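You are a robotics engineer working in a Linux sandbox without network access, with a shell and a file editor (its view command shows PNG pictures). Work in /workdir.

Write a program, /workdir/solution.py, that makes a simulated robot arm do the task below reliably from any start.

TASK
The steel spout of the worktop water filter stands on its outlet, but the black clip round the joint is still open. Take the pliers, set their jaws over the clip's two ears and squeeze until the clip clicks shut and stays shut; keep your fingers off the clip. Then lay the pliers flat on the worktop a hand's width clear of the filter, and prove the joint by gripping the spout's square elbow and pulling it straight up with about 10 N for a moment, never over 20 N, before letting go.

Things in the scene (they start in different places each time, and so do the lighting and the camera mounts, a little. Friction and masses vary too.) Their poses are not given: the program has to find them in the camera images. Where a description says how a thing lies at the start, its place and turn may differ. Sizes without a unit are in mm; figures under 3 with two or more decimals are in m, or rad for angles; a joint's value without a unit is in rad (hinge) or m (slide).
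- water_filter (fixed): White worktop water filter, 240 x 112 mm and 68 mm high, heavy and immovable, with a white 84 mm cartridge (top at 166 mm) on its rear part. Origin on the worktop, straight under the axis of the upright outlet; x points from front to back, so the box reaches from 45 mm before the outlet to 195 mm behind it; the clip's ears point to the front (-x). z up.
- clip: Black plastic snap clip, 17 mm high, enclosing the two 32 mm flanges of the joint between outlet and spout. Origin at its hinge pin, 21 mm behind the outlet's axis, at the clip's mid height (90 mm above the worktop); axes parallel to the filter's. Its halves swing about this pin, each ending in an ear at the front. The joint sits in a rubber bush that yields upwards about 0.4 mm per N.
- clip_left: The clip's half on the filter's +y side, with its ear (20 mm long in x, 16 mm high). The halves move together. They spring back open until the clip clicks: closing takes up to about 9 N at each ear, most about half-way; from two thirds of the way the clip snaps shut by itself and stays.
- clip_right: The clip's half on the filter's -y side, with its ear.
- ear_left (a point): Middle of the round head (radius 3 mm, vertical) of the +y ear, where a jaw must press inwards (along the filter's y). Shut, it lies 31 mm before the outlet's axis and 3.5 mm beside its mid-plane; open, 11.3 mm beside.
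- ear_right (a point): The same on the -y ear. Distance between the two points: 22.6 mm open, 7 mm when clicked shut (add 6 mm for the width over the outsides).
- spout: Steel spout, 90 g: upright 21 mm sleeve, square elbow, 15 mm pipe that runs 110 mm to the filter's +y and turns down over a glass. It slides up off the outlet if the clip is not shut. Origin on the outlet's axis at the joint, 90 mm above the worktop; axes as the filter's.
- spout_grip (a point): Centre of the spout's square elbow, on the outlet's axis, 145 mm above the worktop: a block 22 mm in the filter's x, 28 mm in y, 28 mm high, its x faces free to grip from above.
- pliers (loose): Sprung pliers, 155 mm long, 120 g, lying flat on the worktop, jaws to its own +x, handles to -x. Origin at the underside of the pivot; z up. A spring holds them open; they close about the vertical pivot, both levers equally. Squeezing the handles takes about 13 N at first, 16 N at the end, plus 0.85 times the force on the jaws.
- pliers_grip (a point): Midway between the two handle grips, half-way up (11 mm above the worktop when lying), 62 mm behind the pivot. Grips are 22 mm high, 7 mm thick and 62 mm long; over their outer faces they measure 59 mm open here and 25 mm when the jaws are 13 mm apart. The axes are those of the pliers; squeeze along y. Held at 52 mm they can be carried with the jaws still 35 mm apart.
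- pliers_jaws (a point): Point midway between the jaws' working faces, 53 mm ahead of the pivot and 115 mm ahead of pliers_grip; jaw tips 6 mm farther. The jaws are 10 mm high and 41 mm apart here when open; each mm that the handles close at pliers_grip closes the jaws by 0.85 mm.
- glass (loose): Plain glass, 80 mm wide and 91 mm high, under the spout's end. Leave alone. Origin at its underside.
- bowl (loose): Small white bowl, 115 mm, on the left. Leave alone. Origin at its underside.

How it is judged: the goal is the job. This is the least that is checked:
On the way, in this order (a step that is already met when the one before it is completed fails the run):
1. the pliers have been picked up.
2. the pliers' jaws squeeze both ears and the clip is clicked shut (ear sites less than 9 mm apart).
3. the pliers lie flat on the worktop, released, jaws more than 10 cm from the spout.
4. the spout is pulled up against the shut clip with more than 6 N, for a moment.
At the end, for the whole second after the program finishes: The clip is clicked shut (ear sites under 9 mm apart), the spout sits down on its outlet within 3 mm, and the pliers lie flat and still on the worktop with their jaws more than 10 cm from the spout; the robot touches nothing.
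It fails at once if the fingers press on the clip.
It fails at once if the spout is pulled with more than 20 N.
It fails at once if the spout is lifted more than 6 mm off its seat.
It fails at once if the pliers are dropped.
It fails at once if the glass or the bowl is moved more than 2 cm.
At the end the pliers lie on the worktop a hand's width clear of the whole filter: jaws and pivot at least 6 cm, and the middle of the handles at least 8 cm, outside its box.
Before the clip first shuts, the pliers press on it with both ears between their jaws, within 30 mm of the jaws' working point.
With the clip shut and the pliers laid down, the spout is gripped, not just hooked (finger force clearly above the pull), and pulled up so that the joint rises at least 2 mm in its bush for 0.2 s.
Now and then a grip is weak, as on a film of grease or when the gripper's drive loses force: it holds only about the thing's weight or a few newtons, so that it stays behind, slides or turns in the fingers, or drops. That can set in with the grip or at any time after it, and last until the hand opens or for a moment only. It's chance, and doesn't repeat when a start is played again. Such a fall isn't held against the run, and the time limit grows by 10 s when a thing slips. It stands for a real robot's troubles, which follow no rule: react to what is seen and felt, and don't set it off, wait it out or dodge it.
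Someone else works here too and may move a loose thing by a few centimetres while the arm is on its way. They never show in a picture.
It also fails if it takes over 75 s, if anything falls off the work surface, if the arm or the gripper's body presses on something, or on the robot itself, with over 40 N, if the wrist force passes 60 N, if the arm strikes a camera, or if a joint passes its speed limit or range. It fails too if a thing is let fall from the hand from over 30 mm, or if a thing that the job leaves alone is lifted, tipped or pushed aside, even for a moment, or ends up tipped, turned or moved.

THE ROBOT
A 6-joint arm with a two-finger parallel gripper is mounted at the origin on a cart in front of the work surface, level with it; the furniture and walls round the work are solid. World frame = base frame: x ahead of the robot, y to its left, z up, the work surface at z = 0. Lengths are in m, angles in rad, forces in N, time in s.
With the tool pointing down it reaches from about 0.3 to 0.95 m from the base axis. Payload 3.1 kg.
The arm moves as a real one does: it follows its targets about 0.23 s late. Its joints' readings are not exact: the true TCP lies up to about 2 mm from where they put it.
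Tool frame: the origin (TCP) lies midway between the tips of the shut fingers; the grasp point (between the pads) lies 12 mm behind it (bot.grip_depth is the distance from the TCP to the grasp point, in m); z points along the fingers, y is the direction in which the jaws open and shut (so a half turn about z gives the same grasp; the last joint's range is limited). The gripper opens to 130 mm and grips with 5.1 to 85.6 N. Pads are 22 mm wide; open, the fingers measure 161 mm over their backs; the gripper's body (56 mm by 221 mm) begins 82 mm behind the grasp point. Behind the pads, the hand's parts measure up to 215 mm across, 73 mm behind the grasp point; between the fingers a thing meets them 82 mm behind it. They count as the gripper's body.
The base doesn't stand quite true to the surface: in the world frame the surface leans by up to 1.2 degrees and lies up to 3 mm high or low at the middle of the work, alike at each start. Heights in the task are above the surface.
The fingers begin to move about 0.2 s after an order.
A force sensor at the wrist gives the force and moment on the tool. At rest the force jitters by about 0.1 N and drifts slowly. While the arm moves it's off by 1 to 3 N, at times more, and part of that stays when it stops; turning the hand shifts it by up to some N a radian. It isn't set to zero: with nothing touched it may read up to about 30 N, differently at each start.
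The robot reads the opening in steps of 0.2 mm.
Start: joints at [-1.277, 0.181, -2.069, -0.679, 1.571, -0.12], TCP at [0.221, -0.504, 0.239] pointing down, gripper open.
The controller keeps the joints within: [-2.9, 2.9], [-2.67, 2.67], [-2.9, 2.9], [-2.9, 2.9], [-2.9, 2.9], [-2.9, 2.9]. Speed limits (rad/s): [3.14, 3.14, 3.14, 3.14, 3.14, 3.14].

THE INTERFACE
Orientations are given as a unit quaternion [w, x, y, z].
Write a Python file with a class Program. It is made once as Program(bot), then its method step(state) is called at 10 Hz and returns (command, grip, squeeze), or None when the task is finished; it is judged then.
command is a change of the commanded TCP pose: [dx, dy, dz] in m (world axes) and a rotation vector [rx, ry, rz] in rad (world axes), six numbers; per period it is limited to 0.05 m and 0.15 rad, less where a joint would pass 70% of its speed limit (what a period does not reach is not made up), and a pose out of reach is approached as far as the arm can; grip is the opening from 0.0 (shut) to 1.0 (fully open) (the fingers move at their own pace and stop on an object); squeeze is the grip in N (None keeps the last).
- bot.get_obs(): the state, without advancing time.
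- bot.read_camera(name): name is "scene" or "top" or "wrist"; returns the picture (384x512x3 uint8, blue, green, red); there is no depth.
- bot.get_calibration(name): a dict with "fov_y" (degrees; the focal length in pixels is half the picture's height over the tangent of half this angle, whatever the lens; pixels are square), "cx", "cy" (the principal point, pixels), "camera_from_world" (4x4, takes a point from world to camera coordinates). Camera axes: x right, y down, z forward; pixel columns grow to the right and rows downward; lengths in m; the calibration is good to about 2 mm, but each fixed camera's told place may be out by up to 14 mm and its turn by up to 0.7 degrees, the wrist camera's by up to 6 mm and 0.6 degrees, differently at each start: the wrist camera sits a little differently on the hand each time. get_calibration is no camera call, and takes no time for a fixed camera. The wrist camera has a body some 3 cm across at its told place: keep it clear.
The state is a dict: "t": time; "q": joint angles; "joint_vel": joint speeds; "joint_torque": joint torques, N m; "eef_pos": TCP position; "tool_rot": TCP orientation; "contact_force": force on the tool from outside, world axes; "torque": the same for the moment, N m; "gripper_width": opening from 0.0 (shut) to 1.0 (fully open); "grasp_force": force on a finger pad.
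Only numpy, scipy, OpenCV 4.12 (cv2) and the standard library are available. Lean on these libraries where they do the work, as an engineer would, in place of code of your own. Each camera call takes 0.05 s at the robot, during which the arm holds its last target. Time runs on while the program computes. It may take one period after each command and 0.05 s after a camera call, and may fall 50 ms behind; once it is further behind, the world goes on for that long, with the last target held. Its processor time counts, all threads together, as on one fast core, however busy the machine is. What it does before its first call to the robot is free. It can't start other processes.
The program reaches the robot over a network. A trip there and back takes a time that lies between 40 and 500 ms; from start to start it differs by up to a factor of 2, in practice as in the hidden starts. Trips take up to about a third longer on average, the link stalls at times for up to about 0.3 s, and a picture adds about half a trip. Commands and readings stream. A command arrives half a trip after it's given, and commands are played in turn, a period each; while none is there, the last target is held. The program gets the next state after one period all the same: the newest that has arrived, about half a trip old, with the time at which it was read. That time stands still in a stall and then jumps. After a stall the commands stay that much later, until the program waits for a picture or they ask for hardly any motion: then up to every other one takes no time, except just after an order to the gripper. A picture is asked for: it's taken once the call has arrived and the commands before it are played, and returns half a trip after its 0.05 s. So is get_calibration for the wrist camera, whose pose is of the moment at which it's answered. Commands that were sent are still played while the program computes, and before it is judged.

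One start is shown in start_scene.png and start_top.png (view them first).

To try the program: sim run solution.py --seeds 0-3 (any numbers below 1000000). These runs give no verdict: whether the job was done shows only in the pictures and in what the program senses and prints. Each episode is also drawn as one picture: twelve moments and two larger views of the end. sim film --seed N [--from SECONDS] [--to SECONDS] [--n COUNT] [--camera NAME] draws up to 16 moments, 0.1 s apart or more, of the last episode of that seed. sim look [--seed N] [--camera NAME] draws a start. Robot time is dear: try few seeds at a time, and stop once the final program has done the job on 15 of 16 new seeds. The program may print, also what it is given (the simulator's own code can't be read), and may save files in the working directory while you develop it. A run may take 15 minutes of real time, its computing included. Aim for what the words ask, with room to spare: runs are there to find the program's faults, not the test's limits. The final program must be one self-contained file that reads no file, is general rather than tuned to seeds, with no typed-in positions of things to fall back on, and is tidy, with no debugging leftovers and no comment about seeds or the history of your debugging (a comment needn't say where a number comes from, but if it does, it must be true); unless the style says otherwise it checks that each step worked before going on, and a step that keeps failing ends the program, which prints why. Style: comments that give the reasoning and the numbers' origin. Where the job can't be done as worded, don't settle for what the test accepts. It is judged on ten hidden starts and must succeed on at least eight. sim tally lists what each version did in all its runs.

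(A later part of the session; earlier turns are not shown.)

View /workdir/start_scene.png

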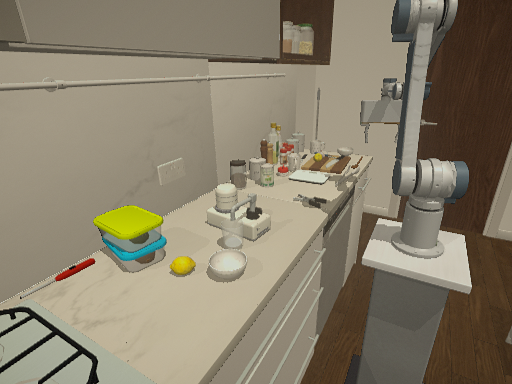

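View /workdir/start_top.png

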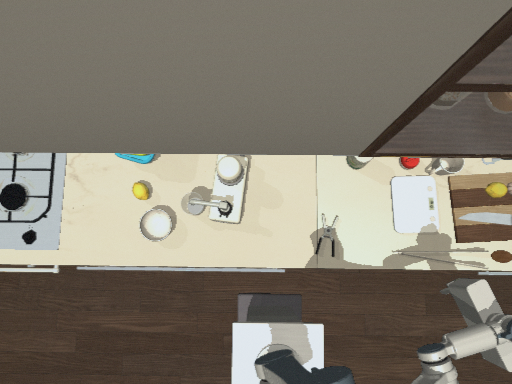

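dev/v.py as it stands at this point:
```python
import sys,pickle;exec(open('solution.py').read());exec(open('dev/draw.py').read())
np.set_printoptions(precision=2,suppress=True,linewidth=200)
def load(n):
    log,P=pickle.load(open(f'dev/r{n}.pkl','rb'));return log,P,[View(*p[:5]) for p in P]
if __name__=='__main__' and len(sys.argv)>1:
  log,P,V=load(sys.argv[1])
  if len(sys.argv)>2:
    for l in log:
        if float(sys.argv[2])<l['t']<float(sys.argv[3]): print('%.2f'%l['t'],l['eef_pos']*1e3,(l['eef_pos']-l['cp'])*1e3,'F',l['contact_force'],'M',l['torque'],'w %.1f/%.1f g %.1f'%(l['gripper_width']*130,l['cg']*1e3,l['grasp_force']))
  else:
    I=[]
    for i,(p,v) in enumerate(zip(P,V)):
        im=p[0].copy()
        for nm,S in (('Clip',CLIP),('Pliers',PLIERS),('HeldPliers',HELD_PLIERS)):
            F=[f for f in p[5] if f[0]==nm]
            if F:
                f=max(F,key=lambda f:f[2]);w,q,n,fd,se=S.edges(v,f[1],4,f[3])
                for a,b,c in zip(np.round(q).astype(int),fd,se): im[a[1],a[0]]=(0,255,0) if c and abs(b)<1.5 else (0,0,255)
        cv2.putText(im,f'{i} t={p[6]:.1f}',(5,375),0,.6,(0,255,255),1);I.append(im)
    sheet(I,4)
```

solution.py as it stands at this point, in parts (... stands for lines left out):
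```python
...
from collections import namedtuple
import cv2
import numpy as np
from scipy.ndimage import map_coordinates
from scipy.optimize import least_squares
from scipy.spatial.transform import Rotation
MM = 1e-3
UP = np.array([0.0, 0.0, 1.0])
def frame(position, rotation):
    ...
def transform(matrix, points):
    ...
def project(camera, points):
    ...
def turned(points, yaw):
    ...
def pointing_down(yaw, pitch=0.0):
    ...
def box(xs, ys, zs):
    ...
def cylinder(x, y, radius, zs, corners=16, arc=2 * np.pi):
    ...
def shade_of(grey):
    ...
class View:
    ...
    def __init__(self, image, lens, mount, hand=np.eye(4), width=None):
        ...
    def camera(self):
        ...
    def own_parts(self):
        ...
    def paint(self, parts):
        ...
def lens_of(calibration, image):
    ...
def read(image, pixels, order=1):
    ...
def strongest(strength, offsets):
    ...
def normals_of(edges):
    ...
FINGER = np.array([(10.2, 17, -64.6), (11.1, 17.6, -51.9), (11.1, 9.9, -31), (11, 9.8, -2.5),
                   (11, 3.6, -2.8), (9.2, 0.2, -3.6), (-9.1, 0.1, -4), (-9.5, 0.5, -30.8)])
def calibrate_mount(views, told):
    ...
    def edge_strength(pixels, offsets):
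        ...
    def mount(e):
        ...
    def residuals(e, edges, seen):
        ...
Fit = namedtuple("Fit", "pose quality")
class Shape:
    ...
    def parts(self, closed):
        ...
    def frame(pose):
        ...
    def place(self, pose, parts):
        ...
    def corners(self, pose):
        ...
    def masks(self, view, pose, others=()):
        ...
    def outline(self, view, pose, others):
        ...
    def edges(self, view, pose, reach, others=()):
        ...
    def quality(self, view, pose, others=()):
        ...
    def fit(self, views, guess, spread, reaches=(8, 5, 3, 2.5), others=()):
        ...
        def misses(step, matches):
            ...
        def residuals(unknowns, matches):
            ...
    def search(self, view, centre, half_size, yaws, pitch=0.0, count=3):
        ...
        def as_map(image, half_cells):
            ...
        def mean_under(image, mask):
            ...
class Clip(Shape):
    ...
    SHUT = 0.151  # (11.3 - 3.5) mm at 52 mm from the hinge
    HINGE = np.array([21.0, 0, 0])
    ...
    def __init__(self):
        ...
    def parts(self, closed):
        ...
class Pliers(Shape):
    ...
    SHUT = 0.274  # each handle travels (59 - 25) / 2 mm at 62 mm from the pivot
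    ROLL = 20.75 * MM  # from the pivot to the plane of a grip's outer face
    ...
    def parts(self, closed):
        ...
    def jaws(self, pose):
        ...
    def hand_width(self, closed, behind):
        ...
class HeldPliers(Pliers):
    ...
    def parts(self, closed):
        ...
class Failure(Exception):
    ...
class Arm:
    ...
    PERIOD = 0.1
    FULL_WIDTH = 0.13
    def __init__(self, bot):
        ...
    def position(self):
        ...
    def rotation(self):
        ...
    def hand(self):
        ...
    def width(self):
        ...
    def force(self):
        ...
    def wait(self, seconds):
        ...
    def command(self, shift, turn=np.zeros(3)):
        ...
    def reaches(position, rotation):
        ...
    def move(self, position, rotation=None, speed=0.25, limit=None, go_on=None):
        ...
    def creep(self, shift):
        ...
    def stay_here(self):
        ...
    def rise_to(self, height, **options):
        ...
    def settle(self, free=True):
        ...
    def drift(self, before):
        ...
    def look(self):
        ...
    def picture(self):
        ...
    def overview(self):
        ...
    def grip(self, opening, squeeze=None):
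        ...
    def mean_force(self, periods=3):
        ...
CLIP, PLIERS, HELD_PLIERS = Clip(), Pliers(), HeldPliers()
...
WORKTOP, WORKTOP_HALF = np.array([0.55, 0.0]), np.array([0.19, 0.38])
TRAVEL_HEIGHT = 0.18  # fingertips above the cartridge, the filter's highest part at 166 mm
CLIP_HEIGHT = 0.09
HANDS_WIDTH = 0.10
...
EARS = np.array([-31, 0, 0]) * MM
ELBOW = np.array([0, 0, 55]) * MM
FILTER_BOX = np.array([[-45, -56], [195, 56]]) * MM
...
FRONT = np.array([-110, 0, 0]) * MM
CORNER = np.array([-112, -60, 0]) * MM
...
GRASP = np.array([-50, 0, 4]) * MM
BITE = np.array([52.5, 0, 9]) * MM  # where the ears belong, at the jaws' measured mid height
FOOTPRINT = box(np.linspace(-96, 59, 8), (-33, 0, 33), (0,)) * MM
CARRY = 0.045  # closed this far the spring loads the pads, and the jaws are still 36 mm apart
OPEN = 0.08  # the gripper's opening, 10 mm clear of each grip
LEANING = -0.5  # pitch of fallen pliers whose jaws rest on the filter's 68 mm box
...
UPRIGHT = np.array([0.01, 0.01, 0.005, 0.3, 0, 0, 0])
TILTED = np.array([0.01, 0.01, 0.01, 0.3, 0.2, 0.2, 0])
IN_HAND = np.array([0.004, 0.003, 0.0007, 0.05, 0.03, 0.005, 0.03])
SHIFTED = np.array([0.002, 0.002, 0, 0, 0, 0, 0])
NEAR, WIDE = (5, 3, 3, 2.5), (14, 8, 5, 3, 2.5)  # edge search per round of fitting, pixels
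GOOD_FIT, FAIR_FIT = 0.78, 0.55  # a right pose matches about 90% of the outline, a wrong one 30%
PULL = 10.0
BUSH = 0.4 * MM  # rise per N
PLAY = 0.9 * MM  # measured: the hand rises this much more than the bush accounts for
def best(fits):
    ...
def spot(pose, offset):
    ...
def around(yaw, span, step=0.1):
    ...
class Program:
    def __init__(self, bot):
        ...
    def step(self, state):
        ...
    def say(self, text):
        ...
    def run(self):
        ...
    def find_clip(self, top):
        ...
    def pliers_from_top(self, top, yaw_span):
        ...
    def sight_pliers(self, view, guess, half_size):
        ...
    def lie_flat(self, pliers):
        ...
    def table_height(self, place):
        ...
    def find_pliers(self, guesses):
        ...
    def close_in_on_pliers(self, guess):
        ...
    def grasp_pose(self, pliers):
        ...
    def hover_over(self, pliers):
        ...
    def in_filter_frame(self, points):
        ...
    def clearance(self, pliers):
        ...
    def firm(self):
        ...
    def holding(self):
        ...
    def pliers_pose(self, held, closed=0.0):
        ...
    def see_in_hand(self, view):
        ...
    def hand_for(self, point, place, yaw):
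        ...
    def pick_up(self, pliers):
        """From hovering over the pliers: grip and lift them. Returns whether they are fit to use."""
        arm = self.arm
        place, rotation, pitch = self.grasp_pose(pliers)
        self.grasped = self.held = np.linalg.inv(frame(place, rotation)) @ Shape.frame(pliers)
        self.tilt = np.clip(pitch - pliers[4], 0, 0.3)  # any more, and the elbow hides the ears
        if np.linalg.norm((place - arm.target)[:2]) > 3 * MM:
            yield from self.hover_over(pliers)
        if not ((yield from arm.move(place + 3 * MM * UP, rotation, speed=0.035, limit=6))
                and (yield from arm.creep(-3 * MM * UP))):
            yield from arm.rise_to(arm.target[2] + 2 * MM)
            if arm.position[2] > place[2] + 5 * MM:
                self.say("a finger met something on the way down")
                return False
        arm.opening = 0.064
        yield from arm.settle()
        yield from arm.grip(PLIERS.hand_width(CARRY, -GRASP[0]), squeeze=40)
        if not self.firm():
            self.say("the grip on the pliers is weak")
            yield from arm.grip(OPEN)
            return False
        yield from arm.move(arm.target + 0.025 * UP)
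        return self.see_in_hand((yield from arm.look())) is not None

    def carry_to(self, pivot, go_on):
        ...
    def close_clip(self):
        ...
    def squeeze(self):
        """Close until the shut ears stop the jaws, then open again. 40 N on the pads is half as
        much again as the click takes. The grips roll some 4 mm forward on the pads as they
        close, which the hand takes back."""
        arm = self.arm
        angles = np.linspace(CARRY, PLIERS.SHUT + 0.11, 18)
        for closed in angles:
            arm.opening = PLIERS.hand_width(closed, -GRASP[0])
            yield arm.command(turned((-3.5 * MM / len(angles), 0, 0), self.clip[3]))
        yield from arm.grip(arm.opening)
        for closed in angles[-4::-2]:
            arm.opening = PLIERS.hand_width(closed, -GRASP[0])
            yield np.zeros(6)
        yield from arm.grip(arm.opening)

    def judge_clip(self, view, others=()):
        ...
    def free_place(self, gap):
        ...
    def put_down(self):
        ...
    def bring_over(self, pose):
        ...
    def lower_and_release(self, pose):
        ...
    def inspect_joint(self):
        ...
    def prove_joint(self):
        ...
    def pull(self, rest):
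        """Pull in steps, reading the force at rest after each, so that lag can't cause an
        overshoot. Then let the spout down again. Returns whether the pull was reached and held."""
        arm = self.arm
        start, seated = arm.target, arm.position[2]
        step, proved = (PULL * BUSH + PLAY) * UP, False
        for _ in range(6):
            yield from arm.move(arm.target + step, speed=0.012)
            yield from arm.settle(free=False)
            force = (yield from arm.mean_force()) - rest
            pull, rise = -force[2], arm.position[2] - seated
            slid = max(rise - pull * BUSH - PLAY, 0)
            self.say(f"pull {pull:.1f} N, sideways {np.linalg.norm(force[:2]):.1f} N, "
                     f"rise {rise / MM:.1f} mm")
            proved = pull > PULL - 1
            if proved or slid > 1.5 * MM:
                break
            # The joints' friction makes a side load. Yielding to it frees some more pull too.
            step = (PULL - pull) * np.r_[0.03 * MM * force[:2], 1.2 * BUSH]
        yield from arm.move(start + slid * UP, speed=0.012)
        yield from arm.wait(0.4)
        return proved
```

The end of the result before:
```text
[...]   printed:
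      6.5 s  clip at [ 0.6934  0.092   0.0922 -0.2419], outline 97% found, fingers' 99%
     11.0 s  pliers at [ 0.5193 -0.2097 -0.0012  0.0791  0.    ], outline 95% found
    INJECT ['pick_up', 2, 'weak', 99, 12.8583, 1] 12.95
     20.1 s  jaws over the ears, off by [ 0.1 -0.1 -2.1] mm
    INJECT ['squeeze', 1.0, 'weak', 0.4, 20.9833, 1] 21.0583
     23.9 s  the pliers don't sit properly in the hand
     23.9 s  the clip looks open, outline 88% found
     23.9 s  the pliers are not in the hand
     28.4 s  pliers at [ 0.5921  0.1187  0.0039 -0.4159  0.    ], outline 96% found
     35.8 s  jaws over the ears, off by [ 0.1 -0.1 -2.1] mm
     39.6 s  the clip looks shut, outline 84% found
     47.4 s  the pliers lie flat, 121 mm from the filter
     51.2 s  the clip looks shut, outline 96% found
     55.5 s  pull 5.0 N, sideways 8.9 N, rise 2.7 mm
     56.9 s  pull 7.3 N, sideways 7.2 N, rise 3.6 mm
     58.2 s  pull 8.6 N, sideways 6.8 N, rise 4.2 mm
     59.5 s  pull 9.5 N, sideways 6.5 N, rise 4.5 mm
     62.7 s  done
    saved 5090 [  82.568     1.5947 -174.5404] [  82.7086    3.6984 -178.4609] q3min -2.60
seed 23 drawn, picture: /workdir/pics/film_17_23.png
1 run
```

```bash
cd /workdir; python3 - <<'E'
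exec(open('dev/ed.py').read())
rep("        yield from arm.move(arm.target + 0.025 * UP)\n","""        lift = 0.025 - 0.11 * np.sin(min(pliers[4], 0))  # levelling leaning pliers lowers their jaws
        yield from arm.move(arm.target + lift * UP, pointing_down(pliers[3], self.tilt))
""")
rep("""            yield arm.command(turned((-3.5 * MM / len(angles), 0, 0), self.clip[3]))
""","""            yield arm.command(turned((-3.5 * MM / len(angles), 0, 0), self.clip[3]))
            if not self.holding():
                return (yield from arm.settle())
""")
rep("        step, proved = (PULL * BUSH + PLAY) * UP, False","""        # Friction in the joints drags the hand towards the base as it pulls: aim outwards.
        outwards = np.r_[start[:2], 0] / np.linalg.norm(start[:2])
        step, proved = (PULL * BUSH + PLAY) * UP + 1.5 * MM * outwards, False""")
rep("# The joints' friction makes a side load. Yielding to it frees some more pull too.","# Yield to the side load. The arm gives way too, so rise more than the bush will.")
save()
E
dev/go 100-103
```

```text
seed 100: ran (47.43 s, 0.66 s of it while the program computed)
  peaks (forces smoothed over 0.04 s; joint_speed as a share of its limit): {'wrist_N': 15.98, 'joint_speed': 0.48}
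  printed:
      6.1 s  clip at [ 0.6456 -0.0145  0.091  -0.2869], outline 95% found, fingers' 98%
     10.9 s  pliers at [ 0.5296 -0.323  -0.0026 -0.5381  0.    ], outline 96% found
     20.5 s  jaws over the ears, off by [ 0.5  0.2 -1.3] mm
     24.3 s  the clip looks shut, outline 91% found
     33.3 s  the pliers lie flat, 124 mm from the filter
     37.1 s  the clip looks shut, outline 100% found
     41.6 s  pull 7.5 N, sideways 5.1 N, rise 3.8 mm
     42.9 s  pull 10.8 N, sideways 5.2 N, rise 5.2 mm
     46.0 s  done
    saved 7834 [  85.7556    2.5853 -178.3334] [  82.7245    3.6874 -178.5239] q3min -2.50
seed 101: ran (46.83 s, 0.67 s of it while the program computed)
  peaks (forces smoothed over 0.04 s; joint_speed as a share of its limit): {'wrist_N': 20.98, 'joint_speed': 0.51}
  printed:
      6.4 s  clip at [0.5608 0.0666 0.0918 0.0456], outline 96% found, fingers' 97%
     10.9 s  pliers at [ 0.5675 -0.1671 -0.0015  0.5714  0.    ], outline 96% found
     19.9 s  jaws over the ears, off by [-0.4  0.2 -2.4] mm
     23.7 s  the clip looks shut, outline 90% found
     32.8 s  the pliers lie flat, 122 mm from the filter
     36.6 s  the clip looks shut, outline 100% found
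     41.0 s  pull 7.6 N, sideways 5.9 N, rise 3.8 mm
     42.4 s  pull 10.6 N, sideways 5.3 N, rise 5.2 mm
     45.5 s  done
    saved 1210 [  83.667     2.0858 -177.2759] [  82.7026    3.7074 -178.4858] q3min -2.65
seed 102: ran (49.19 s, 0.68 s of it while the program computed)
  peaks (forces smoothed over 0.04 s; joint_speed as a share of its limit): {'wrist_N': 18.28, 'joint_speed': 0.48}; upsets: ['pliers was moved 26 mm at 8.7 s']
  printed:
      7.1 s  clip at [ 0.5838  0.1994  0.0934 -0.1253], outline 96% found, fingers' 88%
     12.2 s  pliers at [ 0.4612 -0.2723 -0.0016 -0.21    0.    ], outline 96% found
     22.3 s  jaws over the ears, off by [-0.4  0.2 -0.4] mm
     26.1 s  the clip looks shut, outline 82% found
     35.0 s  the pliers lie flat, 129 mm from the filter
     38.8 s  the clip looks shut, outline 99% found
     43.4 s  pull 7.3 N, sideways 5.8 N, rise 3.7 mm
     44.7 s  pull 10.7 N, sideways 5.1 N, rise 5.2 mm
     47.8 s  done
    saved 7720 [  79.8506    3.7927 -184.0122] [  82.7041    3.7088 -178.4879] q3min -2.61
seed 103: ran (54.52 s, 1.07 s of it while the program computed)
  peaks (forces smoothed over 0.04 s; joint_speed as a share of its limit): {'wrist_N': 15.47, 'joint_speed': 0.5}; upsets: ['pliers was moved 18 mm at 14.7 s']
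  printed:
     14.0 s  clip at [ 0.4802 -0.0848  0.0891  0.2012], outline 98% found, fingers' 95%
     18.8 s  pliers at [ 0.4861 -0.3106 -0.0028 -0.1851  0.    ], outline 96% found
     27.9 s  jaws over the ears, off by [-1.2  0.7 -2. ] mm
     31.7 s  the clip looks shut, outline 91% found
     40.5 s  the pliers lie flat, 124 mm from the filter
     44.4 s  the clip looks shut, outline 100% found
     48.8 s  pull 8.0 N, sideways 5.2 N, rise 4.0 mm
     50.1 s  pull 10.6 N, sideways 5.2 N, rise 5.1 mm
     53.1 s  done
    saved 9135 [  83.7469   -0.2259 -179.2939] [  82.7187    3.6932 -178.5204] q3min -2.83
seed 100 drawn, picture: /workdir/pics/film_21_100.png
seed 101 drawn, picture: /workdir/pics/film_21_101.png
seed 102 drawn, picture: /workdir/pics/film_21_102.png
seed 103 drawn, picture: /workdir/pics/film_21_103.png
4 run
```

```bash
cd /workdir; python3 dev/v.py 9135
```

View /workdir/pics/m.png

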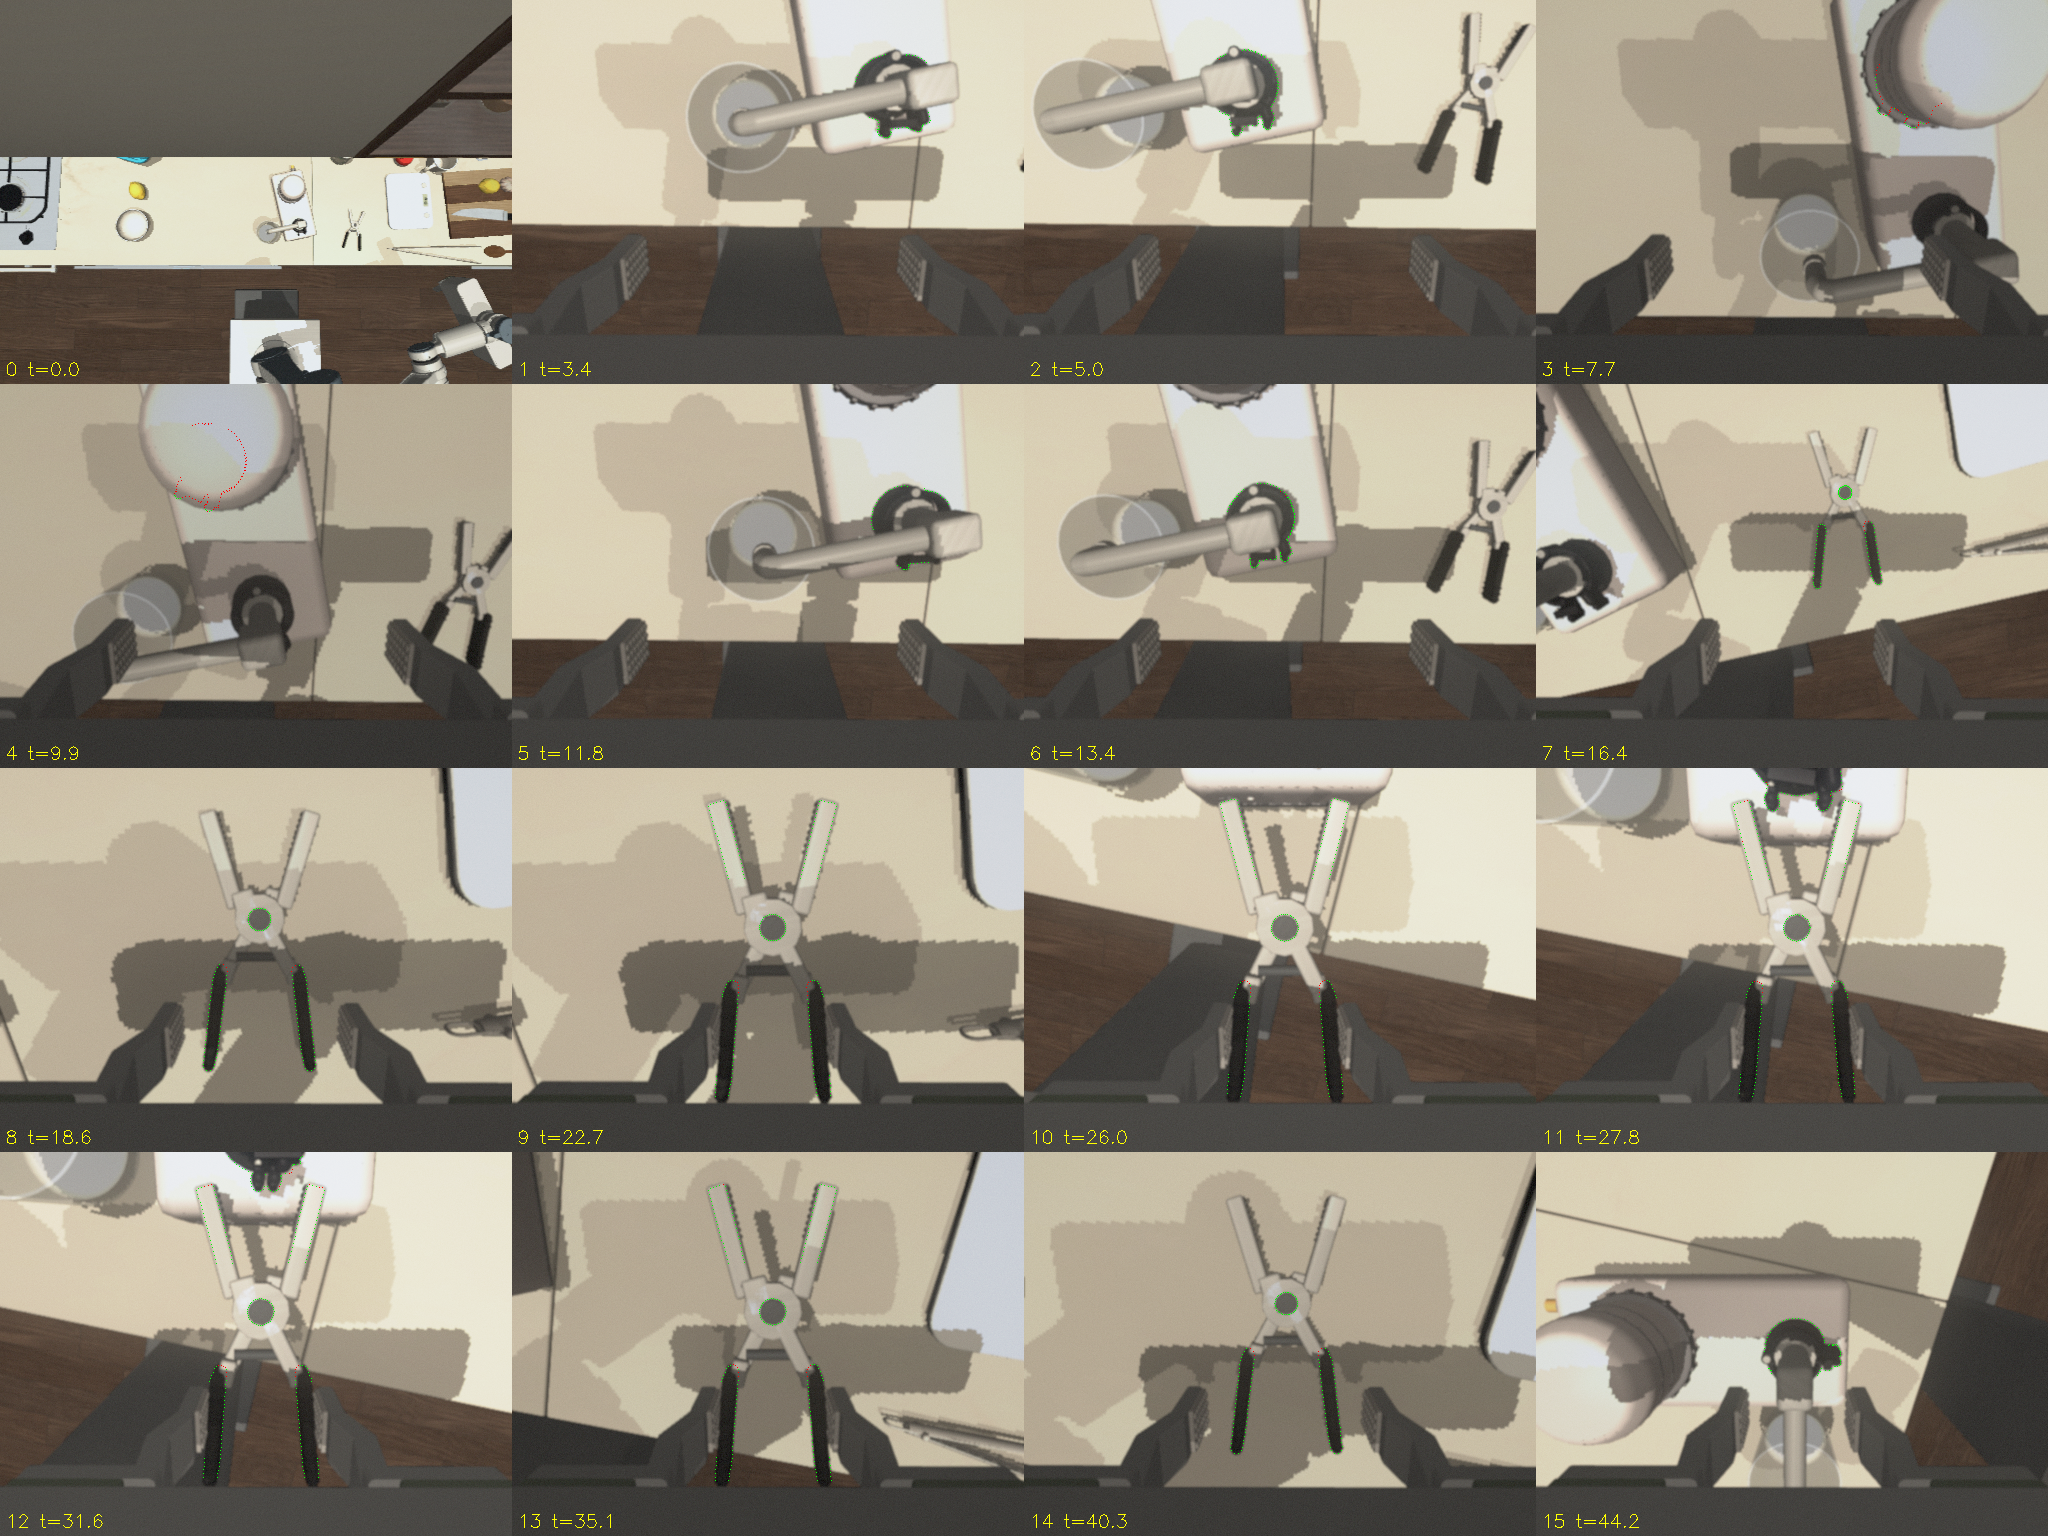

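```bash
cd /workdir; python3 - <<'E'
exec(open('dev/v.py').read());np.set_printoptions(precision=3)
log,P,V=load('9135')
def b(i,u,v): p=np.linalg.solve(V[i].camera[:,[0,1,3]],[u,v,1]);return p[:2]/p[2]
print('scale',b(7,1952-1536,450-384),b(14,1400-1024,1350-1152),'tongs',b(7,1955-1536,552-384),'edge',b(1,256,228))
print('top: scale',b(0,386,225),b(0,386,178),'jars',b(0,340,166),b(0,403,168),'bowl',b(0,153,225),'edge',b(0,300,265),'pl',b(0,355,227))
for ids in ([1,2],[1,2,3],[1,2,4],[4],[1,2,3,4],[5,6]):
    T=np.linalg.inv(frame([.0827,.0037,-.1785],Rotation.from_euler('ZXY',[89.978,-15.795,-.085],degrees=True)))
    m,q=calibrate_mount([V[i] for i in ids],T);print(ids,(np.linalg.inv(T)@m)[:3,3]*1e3,q)
E
```

```text
scale [ 0.496 -0.417] [ 0.468 -0.375] tongs [ 0.4   -0.407] edge [0.334 0.004]
top: scale [ 0.489 -0.379] [ 0.661 -0.386] jars [ 0.706 -0.219] [ 0.699 -0.449] bowl [0.486 0.469] edge [ 0.344 -0.068] pl [ 0.481 -0.268]
[1, 2] [1.946 1.85  6.842] 0.4642857142857143
[1, 2, 3] [-0.768  4.038  0.835] 0.9910714285714286
[1, 2, 4] [-0.796  4.051  0.783] 0.9910714285714286
[4] [-0.889  4.09   1.05 ] 0.9732142857142857
[1, 2, 3, 4] [-0.859  4.054  0.923] 1.0
[5, 6] [-0.811  4.089  0.921] 0.9464285714285714
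```

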